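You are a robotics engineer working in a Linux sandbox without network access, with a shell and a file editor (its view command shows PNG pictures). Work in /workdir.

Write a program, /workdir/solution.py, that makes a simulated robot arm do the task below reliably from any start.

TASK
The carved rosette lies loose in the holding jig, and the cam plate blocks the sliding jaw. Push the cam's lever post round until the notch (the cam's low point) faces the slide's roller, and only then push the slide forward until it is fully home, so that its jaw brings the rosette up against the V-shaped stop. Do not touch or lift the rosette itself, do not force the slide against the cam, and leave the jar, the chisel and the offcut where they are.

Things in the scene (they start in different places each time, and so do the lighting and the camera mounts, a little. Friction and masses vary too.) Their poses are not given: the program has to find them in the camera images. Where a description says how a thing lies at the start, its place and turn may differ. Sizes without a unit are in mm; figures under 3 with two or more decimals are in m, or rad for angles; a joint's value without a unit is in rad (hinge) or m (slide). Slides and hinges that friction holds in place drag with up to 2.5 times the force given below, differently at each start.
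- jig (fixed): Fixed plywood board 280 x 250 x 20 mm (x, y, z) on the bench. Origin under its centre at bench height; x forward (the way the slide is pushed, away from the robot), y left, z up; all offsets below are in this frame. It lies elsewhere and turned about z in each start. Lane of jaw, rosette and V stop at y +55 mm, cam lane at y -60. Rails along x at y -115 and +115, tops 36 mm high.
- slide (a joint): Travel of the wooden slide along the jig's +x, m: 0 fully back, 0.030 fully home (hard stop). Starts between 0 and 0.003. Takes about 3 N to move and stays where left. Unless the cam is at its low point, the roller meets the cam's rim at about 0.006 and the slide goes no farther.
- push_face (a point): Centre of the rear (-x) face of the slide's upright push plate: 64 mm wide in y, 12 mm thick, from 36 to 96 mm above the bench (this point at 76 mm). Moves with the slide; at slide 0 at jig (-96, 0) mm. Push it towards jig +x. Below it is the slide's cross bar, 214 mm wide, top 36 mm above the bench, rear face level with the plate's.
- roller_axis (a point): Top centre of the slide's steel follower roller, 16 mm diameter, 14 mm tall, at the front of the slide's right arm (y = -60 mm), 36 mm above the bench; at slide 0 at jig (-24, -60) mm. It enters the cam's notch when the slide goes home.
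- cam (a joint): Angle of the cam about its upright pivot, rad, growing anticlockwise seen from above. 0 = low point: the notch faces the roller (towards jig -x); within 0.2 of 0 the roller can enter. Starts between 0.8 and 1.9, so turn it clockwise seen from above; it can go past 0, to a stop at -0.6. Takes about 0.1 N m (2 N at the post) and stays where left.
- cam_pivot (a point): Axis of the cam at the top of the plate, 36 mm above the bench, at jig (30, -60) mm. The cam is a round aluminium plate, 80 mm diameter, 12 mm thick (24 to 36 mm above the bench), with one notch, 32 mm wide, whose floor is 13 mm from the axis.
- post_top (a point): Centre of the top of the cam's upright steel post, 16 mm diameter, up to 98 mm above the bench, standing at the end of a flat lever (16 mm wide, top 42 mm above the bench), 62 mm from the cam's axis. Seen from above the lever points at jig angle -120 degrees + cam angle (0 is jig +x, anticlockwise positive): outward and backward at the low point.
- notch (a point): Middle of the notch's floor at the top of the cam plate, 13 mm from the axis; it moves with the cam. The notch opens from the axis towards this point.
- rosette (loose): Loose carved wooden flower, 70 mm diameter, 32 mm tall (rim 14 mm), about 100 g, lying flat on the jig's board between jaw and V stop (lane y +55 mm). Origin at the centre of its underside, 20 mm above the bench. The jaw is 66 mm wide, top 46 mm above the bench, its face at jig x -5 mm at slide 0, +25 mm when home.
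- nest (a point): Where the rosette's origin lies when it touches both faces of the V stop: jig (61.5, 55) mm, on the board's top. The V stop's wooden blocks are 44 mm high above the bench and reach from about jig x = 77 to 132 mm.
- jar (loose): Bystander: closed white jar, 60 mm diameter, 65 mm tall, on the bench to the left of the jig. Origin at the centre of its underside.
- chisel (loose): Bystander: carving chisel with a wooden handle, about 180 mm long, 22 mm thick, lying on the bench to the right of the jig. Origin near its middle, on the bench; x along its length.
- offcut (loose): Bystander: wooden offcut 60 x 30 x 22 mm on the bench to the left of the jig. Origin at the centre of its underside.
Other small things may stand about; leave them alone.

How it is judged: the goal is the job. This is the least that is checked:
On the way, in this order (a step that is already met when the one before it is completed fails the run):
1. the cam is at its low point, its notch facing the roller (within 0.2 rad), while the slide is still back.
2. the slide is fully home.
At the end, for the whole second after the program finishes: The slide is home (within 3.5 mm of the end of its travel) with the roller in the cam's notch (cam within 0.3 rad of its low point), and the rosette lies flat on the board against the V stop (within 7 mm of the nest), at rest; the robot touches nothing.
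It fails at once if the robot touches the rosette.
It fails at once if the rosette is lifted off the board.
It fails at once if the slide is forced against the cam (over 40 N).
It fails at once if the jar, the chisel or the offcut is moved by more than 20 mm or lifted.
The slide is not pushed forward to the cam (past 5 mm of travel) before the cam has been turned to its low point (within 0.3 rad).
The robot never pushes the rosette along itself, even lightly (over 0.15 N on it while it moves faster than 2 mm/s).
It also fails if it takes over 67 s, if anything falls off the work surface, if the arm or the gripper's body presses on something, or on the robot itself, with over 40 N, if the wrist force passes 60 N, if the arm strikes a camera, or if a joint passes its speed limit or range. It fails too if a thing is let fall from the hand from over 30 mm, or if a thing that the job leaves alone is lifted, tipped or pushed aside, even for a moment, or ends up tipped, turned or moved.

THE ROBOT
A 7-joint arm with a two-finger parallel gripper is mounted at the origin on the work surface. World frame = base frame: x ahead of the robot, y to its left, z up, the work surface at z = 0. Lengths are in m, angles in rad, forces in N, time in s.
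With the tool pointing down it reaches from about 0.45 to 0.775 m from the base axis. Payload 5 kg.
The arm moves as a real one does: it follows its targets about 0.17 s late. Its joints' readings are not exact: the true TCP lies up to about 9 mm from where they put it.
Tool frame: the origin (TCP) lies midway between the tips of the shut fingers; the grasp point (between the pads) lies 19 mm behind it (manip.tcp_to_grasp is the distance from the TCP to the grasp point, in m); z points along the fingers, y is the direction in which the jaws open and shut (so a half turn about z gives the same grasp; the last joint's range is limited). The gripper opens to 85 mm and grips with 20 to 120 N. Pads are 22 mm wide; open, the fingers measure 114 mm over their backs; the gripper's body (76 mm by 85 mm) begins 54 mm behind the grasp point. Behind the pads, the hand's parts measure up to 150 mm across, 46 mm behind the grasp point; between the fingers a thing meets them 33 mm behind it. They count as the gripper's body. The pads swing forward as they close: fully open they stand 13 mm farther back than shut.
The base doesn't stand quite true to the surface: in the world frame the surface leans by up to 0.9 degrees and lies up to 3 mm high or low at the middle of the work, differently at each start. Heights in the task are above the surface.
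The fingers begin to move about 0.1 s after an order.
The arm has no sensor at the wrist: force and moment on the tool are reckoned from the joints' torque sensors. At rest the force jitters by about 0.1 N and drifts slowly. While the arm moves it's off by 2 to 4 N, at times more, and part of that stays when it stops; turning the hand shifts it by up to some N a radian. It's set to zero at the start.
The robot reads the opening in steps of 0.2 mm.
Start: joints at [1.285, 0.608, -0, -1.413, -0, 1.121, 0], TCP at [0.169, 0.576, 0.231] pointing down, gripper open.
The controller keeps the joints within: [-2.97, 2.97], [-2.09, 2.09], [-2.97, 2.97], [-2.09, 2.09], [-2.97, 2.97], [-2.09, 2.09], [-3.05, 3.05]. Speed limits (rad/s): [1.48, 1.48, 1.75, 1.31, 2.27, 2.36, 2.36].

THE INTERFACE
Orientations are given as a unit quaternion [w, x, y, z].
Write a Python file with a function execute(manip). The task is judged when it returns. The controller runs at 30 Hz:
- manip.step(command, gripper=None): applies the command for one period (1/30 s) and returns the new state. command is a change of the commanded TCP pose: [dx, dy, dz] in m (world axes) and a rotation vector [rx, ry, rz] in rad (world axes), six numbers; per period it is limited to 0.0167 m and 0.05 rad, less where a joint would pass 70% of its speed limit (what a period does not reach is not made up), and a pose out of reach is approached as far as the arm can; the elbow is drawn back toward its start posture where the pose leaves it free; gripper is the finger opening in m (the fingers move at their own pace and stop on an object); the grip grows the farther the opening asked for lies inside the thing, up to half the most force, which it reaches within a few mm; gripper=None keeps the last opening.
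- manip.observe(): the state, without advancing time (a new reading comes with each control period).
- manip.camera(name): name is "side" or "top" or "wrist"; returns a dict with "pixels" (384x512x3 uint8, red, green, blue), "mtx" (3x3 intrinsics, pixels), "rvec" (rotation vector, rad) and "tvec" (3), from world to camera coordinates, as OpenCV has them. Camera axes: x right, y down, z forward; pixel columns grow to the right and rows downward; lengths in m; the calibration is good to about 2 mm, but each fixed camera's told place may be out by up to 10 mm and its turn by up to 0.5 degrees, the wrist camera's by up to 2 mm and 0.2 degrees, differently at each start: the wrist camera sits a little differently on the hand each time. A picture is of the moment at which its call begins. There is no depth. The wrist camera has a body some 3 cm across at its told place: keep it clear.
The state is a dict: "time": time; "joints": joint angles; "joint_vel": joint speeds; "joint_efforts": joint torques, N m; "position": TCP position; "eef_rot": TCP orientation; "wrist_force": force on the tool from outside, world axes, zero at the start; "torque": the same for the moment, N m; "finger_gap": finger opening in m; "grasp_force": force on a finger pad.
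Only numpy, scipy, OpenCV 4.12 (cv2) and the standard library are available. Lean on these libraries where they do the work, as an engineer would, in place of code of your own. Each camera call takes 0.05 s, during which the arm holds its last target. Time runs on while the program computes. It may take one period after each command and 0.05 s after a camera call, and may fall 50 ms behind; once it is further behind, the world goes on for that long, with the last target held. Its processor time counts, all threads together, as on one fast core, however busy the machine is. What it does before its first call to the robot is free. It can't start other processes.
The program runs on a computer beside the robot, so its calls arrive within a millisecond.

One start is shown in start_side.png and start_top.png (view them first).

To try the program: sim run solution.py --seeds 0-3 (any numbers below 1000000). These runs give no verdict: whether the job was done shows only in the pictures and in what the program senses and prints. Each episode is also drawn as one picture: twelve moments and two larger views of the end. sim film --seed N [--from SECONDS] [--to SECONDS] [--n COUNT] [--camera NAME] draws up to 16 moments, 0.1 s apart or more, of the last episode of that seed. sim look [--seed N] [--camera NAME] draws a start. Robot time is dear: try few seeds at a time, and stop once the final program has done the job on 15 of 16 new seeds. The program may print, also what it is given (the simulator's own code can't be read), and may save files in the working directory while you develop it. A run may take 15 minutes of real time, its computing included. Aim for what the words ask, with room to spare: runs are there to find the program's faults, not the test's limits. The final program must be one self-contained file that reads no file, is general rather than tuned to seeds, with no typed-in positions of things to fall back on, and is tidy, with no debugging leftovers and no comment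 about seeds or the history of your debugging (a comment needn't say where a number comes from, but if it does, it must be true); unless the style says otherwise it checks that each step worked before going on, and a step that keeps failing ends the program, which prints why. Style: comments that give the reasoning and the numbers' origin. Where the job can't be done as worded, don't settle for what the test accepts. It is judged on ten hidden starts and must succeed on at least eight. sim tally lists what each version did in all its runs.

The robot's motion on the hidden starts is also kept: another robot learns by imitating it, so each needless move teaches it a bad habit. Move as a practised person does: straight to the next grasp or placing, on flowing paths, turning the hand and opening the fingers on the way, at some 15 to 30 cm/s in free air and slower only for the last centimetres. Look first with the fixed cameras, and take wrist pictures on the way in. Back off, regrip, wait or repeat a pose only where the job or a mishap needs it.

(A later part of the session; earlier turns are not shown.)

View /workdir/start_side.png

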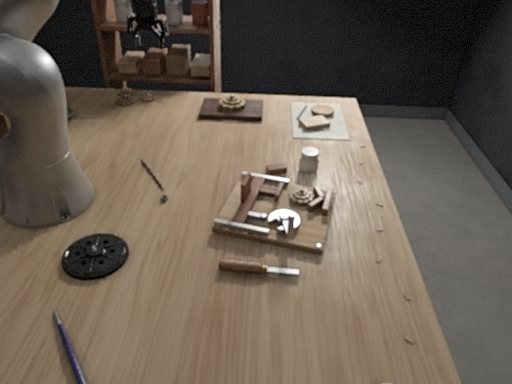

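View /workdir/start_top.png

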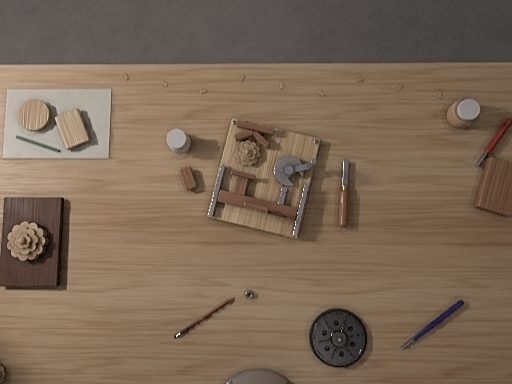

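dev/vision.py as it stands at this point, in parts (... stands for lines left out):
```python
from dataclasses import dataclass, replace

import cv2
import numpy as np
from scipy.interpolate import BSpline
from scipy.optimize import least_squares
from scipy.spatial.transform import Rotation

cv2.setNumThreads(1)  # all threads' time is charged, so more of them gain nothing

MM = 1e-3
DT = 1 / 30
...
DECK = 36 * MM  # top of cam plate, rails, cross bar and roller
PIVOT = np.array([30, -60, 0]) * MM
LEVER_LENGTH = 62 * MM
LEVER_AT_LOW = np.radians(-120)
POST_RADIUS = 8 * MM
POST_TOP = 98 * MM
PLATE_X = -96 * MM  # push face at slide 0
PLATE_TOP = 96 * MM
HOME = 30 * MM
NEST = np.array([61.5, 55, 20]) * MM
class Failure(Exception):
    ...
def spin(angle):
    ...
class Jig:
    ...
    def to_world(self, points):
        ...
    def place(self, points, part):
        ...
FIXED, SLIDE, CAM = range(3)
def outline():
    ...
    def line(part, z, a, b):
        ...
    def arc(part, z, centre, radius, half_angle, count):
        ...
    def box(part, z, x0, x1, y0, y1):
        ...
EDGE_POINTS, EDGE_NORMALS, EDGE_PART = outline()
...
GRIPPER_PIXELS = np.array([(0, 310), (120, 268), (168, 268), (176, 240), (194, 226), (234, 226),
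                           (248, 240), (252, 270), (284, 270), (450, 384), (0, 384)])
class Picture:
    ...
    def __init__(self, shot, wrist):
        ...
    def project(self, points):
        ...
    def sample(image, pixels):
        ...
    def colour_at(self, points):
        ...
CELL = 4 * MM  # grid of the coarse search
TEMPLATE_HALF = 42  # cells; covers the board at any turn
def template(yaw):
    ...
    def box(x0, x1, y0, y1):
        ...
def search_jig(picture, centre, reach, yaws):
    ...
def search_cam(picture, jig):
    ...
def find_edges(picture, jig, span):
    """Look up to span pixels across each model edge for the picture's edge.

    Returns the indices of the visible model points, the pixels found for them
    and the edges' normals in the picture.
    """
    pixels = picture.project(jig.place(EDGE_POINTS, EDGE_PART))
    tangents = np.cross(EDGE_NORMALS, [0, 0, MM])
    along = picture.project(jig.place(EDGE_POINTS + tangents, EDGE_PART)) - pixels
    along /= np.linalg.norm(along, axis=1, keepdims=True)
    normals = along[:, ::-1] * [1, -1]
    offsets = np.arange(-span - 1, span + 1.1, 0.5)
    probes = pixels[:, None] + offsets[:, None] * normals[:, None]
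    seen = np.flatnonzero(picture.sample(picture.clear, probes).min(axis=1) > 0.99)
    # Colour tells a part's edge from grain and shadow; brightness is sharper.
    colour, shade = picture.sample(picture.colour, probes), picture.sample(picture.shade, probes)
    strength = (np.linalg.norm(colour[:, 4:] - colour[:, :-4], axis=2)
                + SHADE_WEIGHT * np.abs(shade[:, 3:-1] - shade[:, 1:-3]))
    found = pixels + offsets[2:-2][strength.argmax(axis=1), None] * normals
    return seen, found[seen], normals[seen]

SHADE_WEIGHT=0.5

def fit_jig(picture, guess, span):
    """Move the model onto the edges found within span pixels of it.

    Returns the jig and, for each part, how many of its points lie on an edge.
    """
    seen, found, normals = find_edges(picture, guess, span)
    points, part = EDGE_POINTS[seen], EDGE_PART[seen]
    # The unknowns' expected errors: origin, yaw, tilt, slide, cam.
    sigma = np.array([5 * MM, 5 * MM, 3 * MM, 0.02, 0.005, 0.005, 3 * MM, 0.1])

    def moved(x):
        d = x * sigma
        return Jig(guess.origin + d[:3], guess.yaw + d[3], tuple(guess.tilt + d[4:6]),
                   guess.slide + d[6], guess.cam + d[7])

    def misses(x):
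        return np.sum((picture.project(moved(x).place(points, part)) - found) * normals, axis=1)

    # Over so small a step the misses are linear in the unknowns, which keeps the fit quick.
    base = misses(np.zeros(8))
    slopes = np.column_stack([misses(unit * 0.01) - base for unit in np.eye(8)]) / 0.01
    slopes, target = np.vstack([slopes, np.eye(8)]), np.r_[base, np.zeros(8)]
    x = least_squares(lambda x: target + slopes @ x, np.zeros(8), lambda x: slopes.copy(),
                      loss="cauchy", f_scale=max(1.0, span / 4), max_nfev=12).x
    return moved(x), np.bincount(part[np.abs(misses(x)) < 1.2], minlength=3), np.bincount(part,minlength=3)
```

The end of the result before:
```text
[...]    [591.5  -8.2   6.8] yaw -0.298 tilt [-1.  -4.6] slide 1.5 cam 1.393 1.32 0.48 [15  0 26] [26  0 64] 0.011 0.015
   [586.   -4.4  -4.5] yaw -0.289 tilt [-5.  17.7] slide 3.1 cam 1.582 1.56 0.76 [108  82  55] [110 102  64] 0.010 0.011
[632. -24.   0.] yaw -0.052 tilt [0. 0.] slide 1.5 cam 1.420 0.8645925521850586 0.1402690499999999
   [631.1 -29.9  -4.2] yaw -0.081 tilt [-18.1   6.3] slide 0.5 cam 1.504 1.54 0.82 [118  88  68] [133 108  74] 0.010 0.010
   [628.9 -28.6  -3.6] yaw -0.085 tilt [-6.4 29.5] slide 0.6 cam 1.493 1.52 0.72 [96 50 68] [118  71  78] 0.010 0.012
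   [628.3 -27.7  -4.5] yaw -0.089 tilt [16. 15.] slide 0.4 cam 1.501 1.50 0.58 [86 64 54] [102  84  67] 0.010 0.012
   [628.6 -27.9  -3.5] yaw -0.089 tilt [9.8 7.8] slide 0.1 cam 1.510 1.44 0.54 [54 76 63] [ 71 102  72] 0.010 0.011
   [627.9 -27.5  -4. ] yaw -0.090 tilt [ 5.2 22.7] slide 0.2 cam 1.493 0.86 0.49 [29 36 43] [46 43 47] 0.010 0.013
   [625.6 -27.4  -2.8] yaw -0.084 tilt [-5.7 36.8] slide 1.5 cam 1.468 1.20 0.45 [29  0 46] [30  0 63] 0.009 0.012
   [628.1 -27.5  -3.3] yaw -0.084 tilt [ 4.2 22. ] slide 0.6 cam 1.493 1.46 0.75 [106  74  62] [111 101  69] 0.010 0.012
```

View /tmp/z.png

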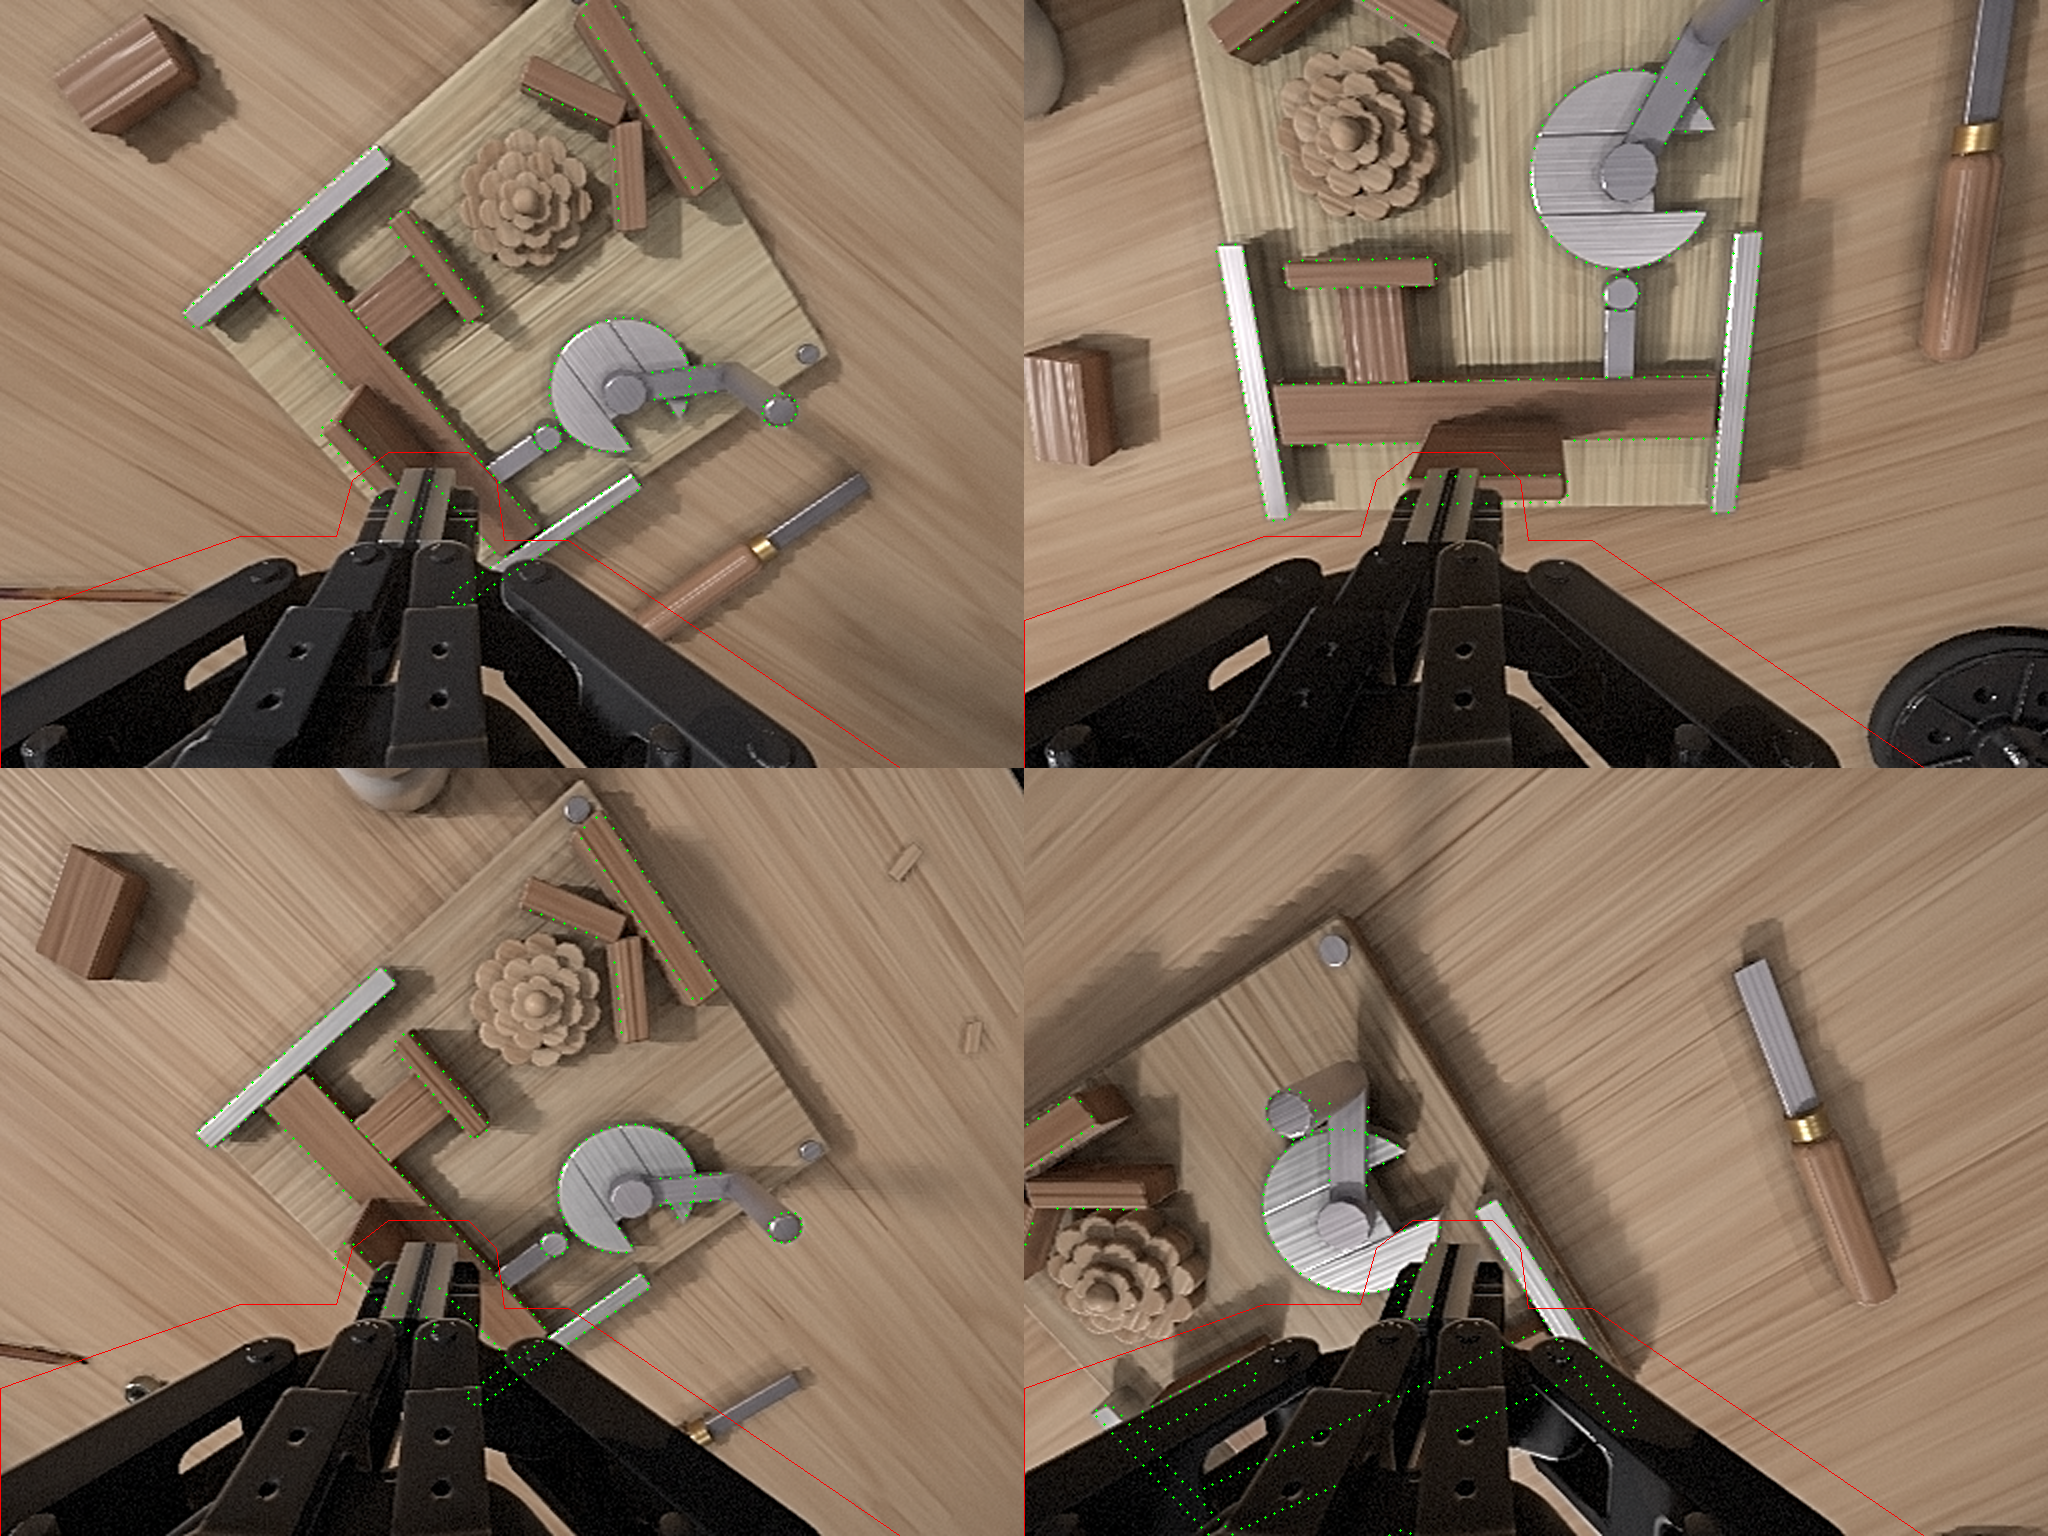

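```bash
cd /workdir; python3 - <<'E'
v=open('dev/vision.py').read()
v=v.replace('from dataclasses import','from collections import deque\nfrom dataclasses import').replace('from scipy.interpolate import BSpline\n','')
v=v.replace('\nSHADE_WEIGHT=0.5\n','\n').replace('SHADE_WEIGHT','0.5')
v=v.replace('''    Returns the jig and, for each part, how many of its points lie on an edge.''','''    Returns the jig and, for each part, the share of its points that lie on an edge.''')
v=v.replace('''    return moved(x), np.bincount(part[np.abs(misses(x)) < 1.2], minlength=3), np.bincount(part,minlength=3)
''','''    on_edge = np.abs(misses(x)) < 1.5
    return moved(x), np.bincount(part[on_edge], minlength=3) / np.bincount(EDGE_PART)
''')
v+='''

def survey(manip):
    """First estimate of jig and cam from the top camera, good to some 15 mm."""
    for _ in range(TRIES):
        picture = Picture(manip.camera("top"), wrist=False)
        # The whole bench ahead of the arm, with the slide pointing away from the robot.
        jig, score = search_jig(picture, np.array([0.6, 0, 0]), 0.28, np.radians(np.arange(-60, 61, 3)))
        if score > 0.5:
            return search_cam(picture, jig)
    raise Failure("the top camera does not show the jig")


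def inspect(manip, guess):
    """Measure jig, slide and cam in one wrist picture; None if it is unclear.

    The wrist camera's pose comes from the same joint readings as the TCP's, so
    their error drops out of any move aimed with this result.
    """
    picture = Picture(manip.camera("wrist"), wrist=True)
    rough, _ = search_jig(picture, guess.origin, 32 * MM, guess.yaw + np.array([-0.035, 0, 0.035]))
    jig = search_cam(picture, replace(rough, slide=guess.slide))
    for span in (8, 5, 3, 3):
        jig, shares = fit_jig(picture, jig, span)
    return jig if min(shares) > 0.25 else None


# ---------------------------------------------------------------- motion

# The arm's links; they reproduce the start TCP from the start joints.
SHOULDER_Z, UPPER_ARM, FOREARM, HAND = 0.36, 0.42, 0.40, 0.30
WRIST_RANGE = (0.435, 0.78)  # from the shoulder; the elbow's limit is at 0.41, straight is 0.82
ELBOW_RATE = 0.75  # rad/s; the controller drops motion beyond 0.92
TURN_RATE = 1.0  # rad/s of the hand
BLEND = 12  # periods over which speed changes and corners are spread
CRASH_FORCE = 28.0  # N; the job takes under 10, the limit is 40


def wrist_radius(position):
    """The wrist's distance from the base axis: above the TCP where the elbow allows."""
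    height = position[2] + HAND - SHOULDER_Z
    return np.clip(np.hypot(*position[:2]), *np.sqrt(np.square(WRIST_RANGE) - height ** 2))


def elbow_angle(position):
    distance2 = wrist_radius(position) ** 2 + (position[2] + HAND - SHOULDER_Z) ** 2
    return np.arccos((distance2 - UPPER_ARM ** 2 - FOREARM ** 2) / (2 * UPPER_ARM * FOREARM))


def hand_rotation(pose):
    """Fingers down with tool x at the pose's yaw, leaning only where reach demands it."""
    radius = np.hypot(*pose[:2])
    lean = np.arcsin((wrist_radius(pose) - radius) / HAND)
    return (Rotation.from_rotvec(lean / radius * np.array([-pose[1], pose[0], 0]))
            * spin(pose[3]) * Rotation.from_rotvec([np.pi, 0, 0]))


class Arm:
    """Moves the shut hand through poses (x, y, z, yaw) without stopping at them.

    A lead point runs along straight lines and the arm is sent its moving
    average, which rounds the corners and ramps the speed.
    """

    def __init__(self, manip):
        self.manip = manip
        self.state = manip.observe()
        self.forces = deque([self.state["wrist_force"]], maxlen=BLEND)
        self.force_zero = np.zeros(3)
        self.adopt_measured_pose()

    def adopt_measured_pose(self):
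        """At rest and free, the measured pose is the controller's commanded one."""
        self.rotation = Rotation.from_quat(self.state["eef_rot"], scalar_first=True)
        x_axis = self.rotation.apply([1, 0, 0])
        self.sent = np.r_[self.state["position"], np.arctan2(x_axis[1], x_axis[0])]
        self.halt()

    def halt(self):
        """Drop the part of the path that has not been sent yet."""
        self.trail = deque([self.sent] * BLEND, maxlen=BLEND)

    def tare(self):
        """The force reading drifts by several N as the arm moves, so zero it before a push."""
        self.force_zero = np.median(self.forces, axis=0)

    @property
    def force(self):
        return self.forces[-1] - self.force_zero

    def step(self, lead):
        self.trail.append(lead)
        pose = np.mean(self.trail, axis=0)
        rotation = hand_rotation(pose)
        command = np.r_[pose[:3] - self.sent[:3], (rotation * self.rotation.inv()).as_rotvec()]
        self.state = self.manip.step(command, gripper=0.0)
        self.sent, self.rotation = pose, rotation
        self.forces.append(self.state["wrist_force"])
        if np.linalg.norm(self.force) > CRASH_FORCE:
            self.relax()
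            raise Failure("the hand met something that does not give way")

    def move(self, goal, speed, until=None):
        """Run the lead point to goal. Returns True if until() cut the move short."""
        while True:
            lead = self.trail[-1]
            way = goal - lead
            periods = max(np.linalg.norm(way[:3]) / speed, abs(way[3]) / TURN_RATE) / DT
            if periods < 0.5:
                self.trail[-1] = goal
                return False
            stride = way / max(periods, 1)
            stride /= max(1, abs(elbow_angle(lead + stride) - elbow_angle(lead)) / (ELBOW_RATE * DT))
            self.step(lead + stride)
            if until and until():
                return True

    def arrive(self):
        """Let the average and then the lagging arm catch up with the lead point."""
        for _ in range(BLEND + 3):
            self.step(self.trail[-1])

    def relax(self):
        """Take the target back to where the hand is, which ends any pressing."""
        back = self.state["position"] - self.sent[:3]
        count = int(np.linalg.norm(back) / (15 * MM)) + 1
        for _ in range(count):
            self.state = self.manip.step(np.r_[back / count, 0, 0, 0], gripper=0.0)
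        self.sent = self.sent + np.r_[back, 0]
        self.halt()


# ---------------------------------------------------------------- the job

TRIES = 3
FAST, NEAR, PUSH, FEEL = 0.27, 0.14, 0.06, 0.012  # m/s
PAD_HALF = 11 * MM  # both pushes use the flat that the shut pads' edges make
TIP_Z = 74 * MM  # overlaps post and plate by over 20 mm, clears the rosette (52 mm)
CLEAR_Z = 140 * MM  # over post and plate, with room for the rounded corners
LOOK_Z = 170 * MM  # from here the wrist camera takes in the whole jig
GAP = 13 * MM  # between pads and part when the hand comes down
CAM_TOLERANCE = 0.1  # half of what lets the roller in
SLIDE_TOLERANCE = 2.5 * MM
STOP_FORCE = 9.0  # N above the slide's drag


def hand_pose(jig, point, yaw=0.0):
    return np.r_[jig.to_world(np.asarray(point)), jig.yaw + yaw]


def at_post(jig, cam, side, z=TIP_Z):
    """The pose that touches the post at this cam angle; side +1 pushes clockwise.

    The pads need not be square to the post's path, so the hand makes only 70 %
    of its turn. That keeps the cam in the wrist camera's view on the way in.
    """
    lever = LEVER_AT_LOW + cam
    yaw = 0.7 * (lever + np.pi / 2)
    point = (PIVOT + spin(lever).apply([LEVER_LENGTH, 0, z])
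             + spin(yaw).apply([side * (POST_RADIUS + PAD_HALF), 0, 0]))
    return hand_pose(jig, point, yaw)


def behind_post(jig, side, z=TIP_Z):
    return at_post(jig, jig.cam + side * GAP / LEVER_LENGTH, side, z)


def at_plate(jig, slide, z=TIP_Z):
    """The pose that touches the push plate at this travel of the slide."""
    pose = hand_pose(jig, [PLATE_X + slide - PAD_HALF, 0, z])
    # Near the base the hand leans over the plate and meets its top edge first.
    forward = spin(jig.yaw).apply([1, 0, 0])
    up = hand_rotation(pose).apply([0, 0, -1])
    pose[:3] -= forward * max(0, up @ forward) * (PLATE_TOP - TIP_Z)
    return pose


def look(arm, jig):
    """Measure on the move; only if that fails, stop higher up and look again."""
    for _ in range(TRIES):
        seen = inspect(arm.manip, jig)
        if seen:
            return seen
        arm.move(hand_pose(jig, [-0.03, -0.03, LOOK_Z + 0.02]), NEAR)
        arm.arrive()
    raise Failure("the wrist camera does not show the jig clearly")


def turn_cam(arm, jig):
    """From above the post, push it round to the low point and lift clear."""
    side = np.sign(jig.cam)
    arm.move(behind_post(jig, side, POST_TOP + 20 * MM), NEAR)
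    arm.tare()
    arm.move(behind_post(jig, side), NEAR)
    for cam in np.linspace(jig.cam, 0, int(abs(jig.cam) / 0.15) + 2):
        arm.move(at_post(jig, cam, side), PUSH)
    arm.arrive()
    # Rising slantwise keeps the pads from dragging on the post.
    turned = replace(jig, cam=0.0)
    arm.move(behind_post(turned, side, CLEAR_Z), NEAR)
    return turned


def push_slide(arm, jig):
    """From above the plate, push the slide until its stop is felt and lift clear."""
    forward = spin(jig.yaw).apply([1, 0, 0])
    arm.move(at_plate(jig, jig.slide - GAP, PLATE_TOP + 20 * MM), NEAR)
    arm.move(at_plate(jig, jig.slide - GAP), NEAR)
    arm.tare()
    arm.move(at_plate(jig, HOME - 4 * MM), PUSH)
    felt = arm.move(at_plate(jig, HOME + 8 * MM), FEEL, until=lambda: -arm.force @ forward > 16)
    arm.halt()
    arm.move(at_plate(jig, HOME - GAP, TIP_Z + 10 * MM), NEAR)
    arm.move(at_plate(jig, HOME - GAP, LOOK_Z), NEAR)
    arm.arrive()
    return replace(jig, slide=HOME)


def clamp_rosette(manip):
    jig = survey(manip)
    arm = Arm(manip)
    arm.move(behind_post(jig, 1, LOOK_Z), FAST)
    jig = look(arm, jig)

    for _ in range(TRIES):
        jig = turn_cam(arm, jig)
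        arm.move(at_plate(jig, jig.slide - GAP, CLEAR_Z), FAST)
        jig = look(arm, jig)
        if abs(jig.cam) < CAM_TOLERANCE:
            break
        arm.move(behind_post(jig, np.sign(jig.cam), CLEAR_Z), FAST)
    else:
        raise Failure(f"the cam stays {jig.cam:.2f} rad from its low point; the slide was left alone")

    for _ in range(TRIES):
        jig = look(arm, push_slide(arm, jig))
        if jig.slide > HOME - SLIDE_TOLERANCE:
            return jig
    raise Failure(f"the slide stays at {jig.slide / MM:.1f} mm, short of home")


def execute(manip):
    try:
        jig = clamp_rosette(manip)
    except Failure as failure:
        print(f"Stopped: {failure}.")
    else:
        print(f"Done: cam at {jig.cam:.2f} rad, slide at {jig.slide / MM:.1f} mm.")
'''
open('solution.py','w').write(v)
E
cat > dev/tail.py <<'E'

# ---- logging wrapper
import pickle
_exec=execute; _insp=inspect; _fit=fit_jig; _sur=survey; _rec=dict(pics=[],log=[]); _last=[None]
def _show(j): return f'{np.round(j.origin*1e3,1)} yaw {j.yaw:.3f} tilt {np.round(np.array(j.tilt)*1e3)} slide {j.slide*1e3:.1f} cam {j.cam:.3f}'
def fit_jig(*a):
    r=_fit(*a); _last[0]=r; return r
def survey(m):
    j=_sur(m); print('top',_show(j)); _rec['jig0']=vars(j); return j
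def inspect(m,g):
    j=_insp(m,g); print('t=%.2f'%m.observe()['time'],_show(_last[0][0]),np.round(_last[0][1],2),j is not None); _rec['pics'][-1]+=[vars(g),vars(_last[0][0])]; return j
class _M:
    def __init__(s,m): s.m=m; s.p=m.observe()['position'].copy()
    def observe(s): return s.m.observe()
    def camera(s,n):
        c=s.m.camera(n); _rec['pics'].append([n,c]); return c
    def step(s,c,gripper=None):
        st=s.m.step(c,gripper=gripper); s.p+=c[:3]
        _rec['log'].append([st['time'],*s.p,*st['position'],*st['wrist_force'],*st['joints'],*st['eef_rot']]); return st
def execute(manip):
    _exec(_M(manip)); _rec['log']=np.array(_rec['log']); o=_rec['jig0']['origin']
    n='/workdir/data/r_%d_%d_%d.pkl'%(round(o[0]*1e3),round(o[1]*1e3),round(_rec['jig0']['cam']*100)); pickle.dump(_rec,open(n,'wb')); print(n)
E
cat solution.py dev/tail.py > dev/logged.py; sim run dev/logged.py --seeds 4-4; sim run dev/logged.py --seeds 11-11
```

```text
seed 4: ran (11.07 s, 0.12 s of it while the program computed)
  peaks (forces smoothed over 0.04 s; joint_speed as a share of its limit): {'wrist_N': 33.75, 'joint_speed': 0.47}
  printed:
    top [588.   0.   0.] yaw -0.314 tilt [0. 0.] slide 1.5 cam 1.580
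    t=3.32 [586.2  -4.7  -5. ] yaw -0.291 tilt [1. 8.] slide 3.2 cam 1.592 [0.54 0.57 0.78] True
    t=7.73 [585.2  -3.3  -5.2] yaw -0.288 tilt [ 0. 18.] slide 2.7 cam 0.030 [0.63 0.61 0.81] True
    Stopped: the hand met something that does not give way.
    /workdir/data/r_588_0_158.pkl
seed 4 drawn, picture: /workdir/pics/film_16_4.png
1 run
seed 11: ran (16.81 s, 0.11 s of it while the program computed)
  peaks (forces smoothed over 0.04 s; joint_speed as a share of its limit): {'wrist_N': 5.3, 'joint_speed': 0.38}
  printed:
    top [508.  20.   0.] yaw -0.314 tilt [0. 0.] slide 1.5 cam 1.840
    t=3.04 [512.   13.1  -5.5] yaw -0.314 tilt [-11.   3.] slide 6.5 cam 1.882 [0.35 0.42 0.69] True
    t=7.79 [504.3  20.8  -9. ] yaw -0.312 tilt [-11.  15.] slide 5.4 cam 0.123 [0.61 0.4  0.54] True
    t=11.04 [506.1  19.8  -8.8] yaw -0.320 tilt [-9.  7.] slide 3.0 cam -0.034 [0.54 0.37 0.47] True
    t=14.46 [529.7   8.1  -9.8] yaw -0.341 tilt [-30.  33.] slide 27.2 cam 1.541 [0.51 0.4  0.14] False
    t=15.51 [507.5  16.2 -10. ] yaw -0.326 tilt [-7. 11.] slide 29.9 cam -0.044 [0.78 0.7  0.9 ] True
    Done: cam at -0.04 rad, slide at 29.9 mm.
    /workdir/data/r_508_20_184.pkl
seed 11 drawn, picture: /workdir/pics/film_17_11.png
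1 run
```

View /workdir/pics/film_17_11.png

```bash
cd /workdir; cat > dev/lg.py <<'E'
import sys,pickle,numpy as np
np.set_printoptions(precision=1,suppress=True,linewidth=170,threshold=100000)
sys.path.insert(0,'.')
from solution import *
d=pickle.load(open(sys.argv[1],'rb')); L=d['log']; j=Jig(**d['pics'][2][3]); t0,t1,k=map(float,sys.argv[2:5])
Rm=spin(j.yaw).as_matrix(); m=(L[:,0]>t0)&(L[:,0]<t1)
print('t*10, cmd(jig mm), meas(jig mm), F(jig), q4deg')
print(np.c_[L[:,0]*10,(L[:,1:4]-j.origin)@Rm*1e3,(L[:,4:7]-j.origin)@Rm*1e3,L[:,7:10]@Rm,np.degrees(L[:,13])][m][::int(k)])
E
python3 dev/lg.py data/r_588_0_158.pkl 8.3 11 1;python3 dev/lg.py data/r_508_20_184.pkl 11.6 14 2
cat > dev/t2.py <<'E'
import sys,pickle; sys.path.insert(0,'.')
from solution import *
def draw(c,j,s=2):
    P=Picture(c,1); im=cv2.resize(c['pixels'][...,::-1],None,fx=s,fy=s,interpolation=cv2.INTER_CUBIC)
    for p in P.project(j.place(EDGE_POINTS,EDGE_PART)): cv2.circle(im,tuple(np.round((p+.5)*s-.5).astype(int)),1,(0,255,0),-1)
    return im
if __name__=='__main__':
  ims=[draw(p[1],Jig(**p[3])) for f in sys.argv[1:] for p in pickle.load(open(f,'rb'))['pics'] if p[0]=='wrist']
  if len(ims)%2: ims.append(ims[0]*0)
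  cv2.imwrite('/tmp/z.png',np.vstack([np.hstack(ims[i:i+2]) for i in range(0,len(ims),2)]))
E
python3 dev/t2.py data/r_508_20_184.pkl
```

View /tmp/z.png

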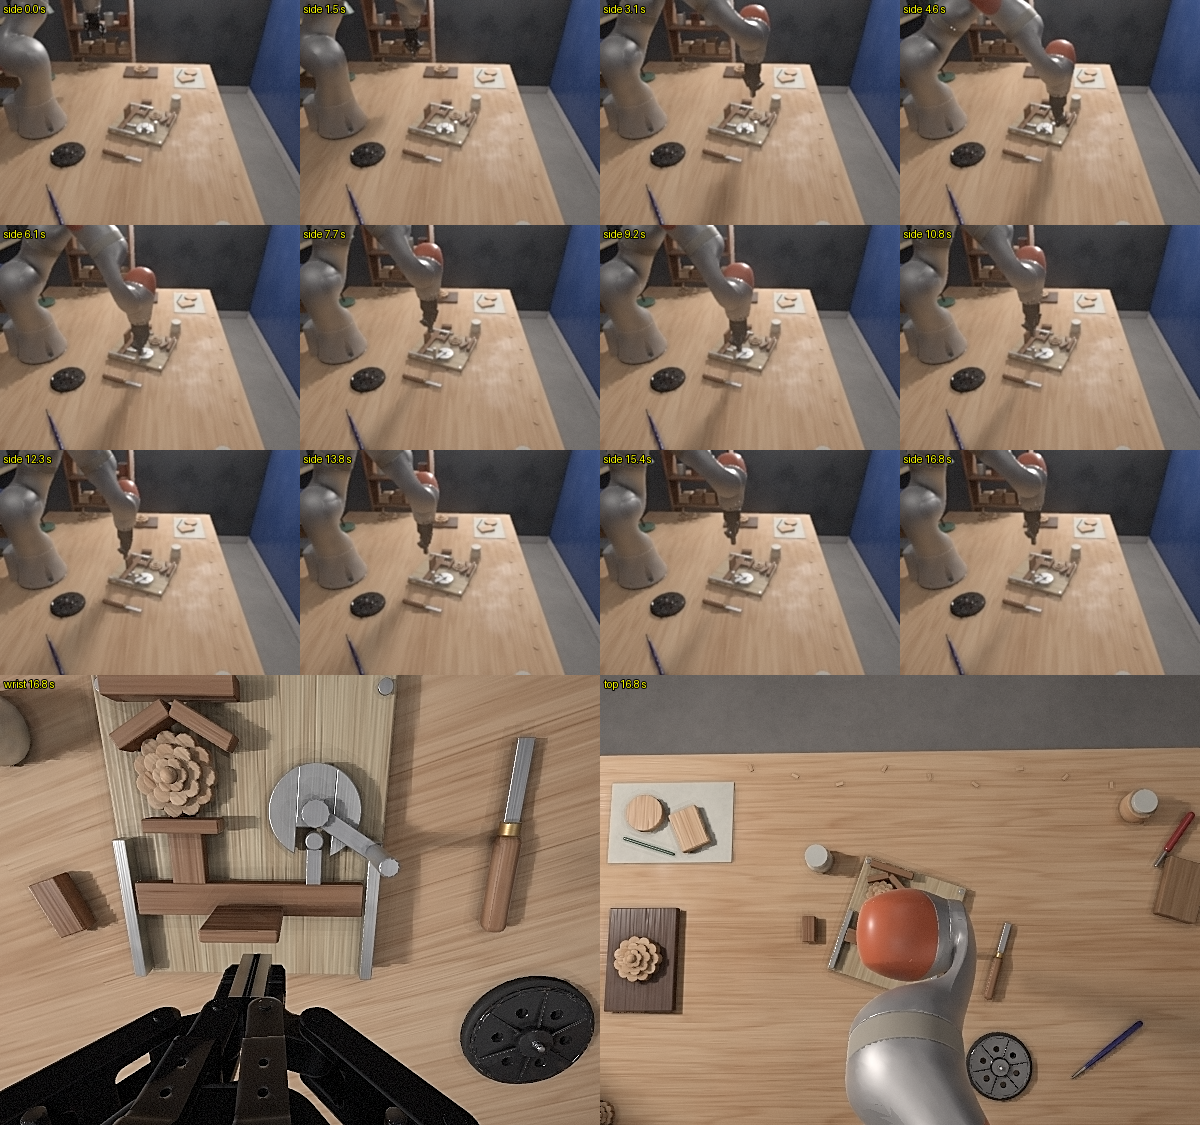

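```text
t*10, cmd(jig mm), meas(jig mm), F(jig), q4deg
[[  83.3 -114.1    0.4   86.9 -114.2   -0.3  104.8   -0.     7.9    0.2 -108.7]
 [  83.7 -113.3    0.4   84.1 -114.3   -0.   100.8    1.     7.2   -0.6 -108.8]
 [  84.  -112.4    0.4   81.8 -114.3    0.1   97.     0.9    7.5   -0.3 -108.8]
 [  84.3 -111.2    0.4   79.8 -114.1    0.2   93.5   -0.     7.7    0.1 -108.8]
 [  84.7 -109.9    0.4   78.2 -113.7    0.3   90.3    0.6    6.3    0.4 -108.8]
 [  85.  -108.5    0.4   77.1 -113.1    0.3   87.4    0.2    6.5   -0.4 -108.7]
 [  85.3 -106.8    0.4   76.2 -112.3    0.3   84.9    0.7    6.3   -1.4 -108.6]
 [  85.7 -105.     0.4   75.8 -111.3    0.3   82.7    0.4    5.7   -0.7 -108.4]
 [  86.  -103.     0.4   75.8 -110.2    0.4   80.9    0.2    6.1    0.1 -108.2]
 [  86.3 -101.     0.4   75.8 -108.8    0.4   79.5    1.1    4.4    0.2 -108. ]
 [  86.7  -99.     0.4   75.7 -107.3    0.4   78.4    1.3    6.1   -1.  -107.8]
 [  87.   -97.     0.4   75.7 -105.7    0.4   77.6    0.2    6.1    0.7 -107.5]
 [  87.3  -95.     0.4   75.7 -103.9    0.4   77.     0.1    5.4   -0.8 -107.2]
 [  87.7  -93.     0.4   75.6 -102.     0.4   76.6    1.2    7.     0.8 -106.9]
 [  88.   -91.     0.4   75.6 -100.3    0.4   76.3   -2.5    5.9    4.3 -106.6]
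 [  88.3  -89.1    0.4   75.6  -98.5    0.4   76.1   -3.1    3.     3.  -106.3]
 [  88.7  -87.3    0.4   75.5  -96.6    0.4   75.9   -3.1    6.4    4.6 -106. ]
 [  89.   -85.7    0.4   75.5  -94.6    0.4   75.8   -2.2    6.2    5.4 -105.7]
 [  89.3  -84.2    0.4   75.5  -92.7    0.4   75.7   -3.4    4.3    2.8 -105.4]
 [  89.7  -82.8    0.4   75.4  -90.9    0.4   75.6   -2.9    5.1    2.2 -105.1]
 [  90.   -81.6    0.4   75.4  -89.1    0.4   75.6   -2.8    6.6    2.2 -104.8]
 [  90.3  -80.5    0.4   75.4  -87.5    0.4   75.5   -3.     4.8    2.6 -104.5]
 [  90.7  -79.6    0.4   75.4  -86.     0.3   75.5   -2.4    5.3    3.5 -104.3]
 [  91.   -78.8    0.4   75.4  -84.5    0.3   75.5   -2.7    5.8    5.1 -104. ]
 [  91.3  -78.1    0.4   75.4  -83.2    0.3   75.4   -3.3    6.7    4.4 -103.8]
 [  91.7  -77.5    0.4   75.4  -82.1    0.3   75.4   -4.1    5.6    5.  -103.6]
 [  92.   -77.1    0.4   75.3  -81.     0.3   75.4   -3.8    6.     4.  -103.4]
 [  92.3  -76.7    0.4   75.3  -80.1    0.3   75.4   -2.4    6.1    4.8 -103.3]
 [  92.7  -76.3    0.4   75.3  -79.4    0.3   75.4   -3.     4.     3.3 -103.2]
 [  93.   -75.9    0.4   75.3  -78.7    0.3   75.3   -3.7    3.9    3.3 -103. ]
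 [  93.3  -75.5    0.4   75.3  -78.1    0.3   75.3   -3.7    4.9    3.6 -102.9]
 [  93.7  -75.1    0.4   75.3  -77.6    0.3   75.3   -3.9    4.8    3.7 -102.8]
 [  94.   -74.7    0.4   75.3  -77.1    0.3   75.3   -4.3    5.8    4.2 -102.8]
 [  94.3  -74.3    0.4   75.3  -76.6    0.3   75.3   -4.2    5.1    4.4 -102.7]
 [  94.7  -73.9    0.4   75.3  -76.2    0.3   75.3   -2.4    4.4    4.5 -102.6]
 [  95.   -73.5    0.4   75.3  -75.7    0.3   75.3   -3.5    4.8    4.1 -102.5]
 [  95.3  -73.1    0.4   75.3  -75.3    0.3   75.3   -3.3    5.1    4.6 -102.5]
 [  95.7  -72.7    0.4   75.3  -74.9    0.3   75.3   -2.6    3.8    4.2 -102.4]
 [  96.   -72.3    0.4   75.3  -74.5    0.3   75.3   -2.4    4.1    4.1 -102.3]
 [  96.3  -71.9    0.4   75.3  -74.2    0.3   75.2   -8.2    4.4    8.8 -102.3]
 [  96.7  -71.5    0.4   75.2  -74.2    0.3   75.2  -12.     5.4   13.7 -102.2]
 [  97.   -71.1    0.4   75.2  -74.1    0.3   75.2  -17.     4.4   17.7 -102.1]
 [  97.3  -71.4    0.4   75.4  -74.     0.3   75.2  -21.8    4.    21.4 -102.1]
 [  97.7  -74.     0.3   75.2  -73.9    0.3   75.2  -24.7    4.3   24.7 -102. ]]
t*10, cmd(jig mm), meas(jig mm), F(jig), q4deg
[[ 116.1 -115.8    1.5   88.7 -114.8    0.9  108.    -0.4    3.2    2.3 -116. ]
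 [ 116.8 -114.4    1.4   82.8 -115.4    1.3   99.7   -2.2    1.8    2.5 -116. ]
 [ 117.4 -112.3    1.4   78.5 -115.2    1.4   92.3   -2.1    1.9    0.3 -116. ]
 [ 118.1 -109.5    1.3   75.8 -114.1    1.4   86.1   -1.3    2.7    2.9 -116. ]
 [ 118.8 -106.     1.3   74.6 -112.3    1.4   81.4   -1.6    1.    -0.8 -116. ]
 [ 119.4 -102.     1.3   74.6 -109.8    1.4   78.2   -0.5    1.9    1.1 -116. ]
 [ 120.1  -98.     1.2   74.6 -106.6    1.3   76.3   -1.9    1.4    2.3 -116. ]
 [ 120.8  -94.     1.2   74.6 -103.     1.3   75.4   -2.2    2.9    0.9 -116. ]
 [ 121.4  -90.     1.2   74.5  -99.4    1.2   74.9   -6.7    0.9    2.7 -116. ]
 [ 122.1  -86.3    1.1   74.5  -95.6    1.3   74.7   -6.     2.     4.9 -116. ]
 [ 122.8  -83.3    1.1   74.5  -91.7    1.3   74.6   -5.2    4.     2.4 -116. ]
 [ 123.4  -80.7    1.1   74.5  -88.2    1.3   74.5   -4.7    3.7    2.5 -116. ]
 [ 124.1  -78.7    1.1   74.5  -85.     1.3   74.5   -4.9    5.5    2.4 -116. ]
 [ 124.8  -77.2    1.1   74.5  -82.4    1.2   74.5   -7.2    5.1   -0.9 -116. ]
 [ 125.4  -76.3    1.    74.5  -80.2    1.2   74.4   -5.6    4.6   -2.2 -116. ]
 [ 126.1  -75.5    1.    74.5  -78.6    1.2   74.4   -5.2    4.6   -1.9 -116. ]
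 [ 126.8  -74.7    1.    74.5  -77.3    1.1   74.4   -5.5    3.2   -4.7 -116. ]
 [ 127.4  -73.9    1.    74.5  -76.3    1.1   74.4   -5.1    3.8   -2.1 -115.9]
 [ 128.1  -73.1    1.    74.5  -75.4    1.1   74.4   -6.2    3.7   -2.  -115.9]
 [ 128.8  -72.3    1.    74.5  -74.6    1.1   74.4   -6.2    4.5   -1.4 -115.8]
 [ 129.4  -71.5    1.    74.5  -73.7    1.1   74.4   -6.8    4.1   -2.7 -115.6]
 [ 130.1  -70.7    1.    74.5  -72.9    1.    74.4   -6.6    4.4   -1.8 -115.5]
 [ 130.8  -69.9    1.    74.5  -72.1    1.    74.4   -6.8    4.5   -1.1 -115.4]
 [ 131.4  -69.1    1.    74.5  -71.3    1.    74.4   -6.6    4.    -0.5 -115.3]
 [ 132.1  -70.1    1.    75.   -70.6    1.    74.4   -6.5    2.4   -0.5 -115.2]
 [ 132.8  -72.5    1.    76.3  -70.4    1.    74.5   -6.     1.7   -2.1 -115.1]
 [ 133.4  -75.7    1.1   78.3  -71.     1.    75.2   -2.3    1.     0.3 -115.3]
 [ 134.1  -78.9    1.1   82.   -72.7    1.    76.4   -1.8    1.9    0.  -115.5]
 [ 134.8  -82.1    1.2   87.1  -75.3    1.    78.5   -0.6    0.5   -0.7 -115.7]
 [ 135.4  -85.2    1.3   93.9  -78.1    1.1   81.9   -2.3    1.6   -0.4 -115.9]
 [ 136.1  -87.3    1.4  101.6  -81.1    1.2   86.6   -2.9   -0.1    1.2 -115.9]
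 [ 136.8  -88.     1.5  110.2  -83.8    1.3   92.7   -1.2    1.5   -0.5 -116. ]
 [ 137.4  -87.9    1.6  119.5  -85.7    1.5   99.9   -2.2    2.1   -1.2 -116. ]
 [ 138.1  -87.8    1.7  128.9  -86.8    1.6  108.    -4.5    1.     0.7 -116. ]
 [ 138.8  -87.7    1.8  138.2  -87.2    1.7  116.8    0.     2.    -0.4 -116. ]
 [ 139.4  -87.5    1.9  147.5  -87.4    1.8  125.8   -2.4    1.4    1.5 -116. ]]
```

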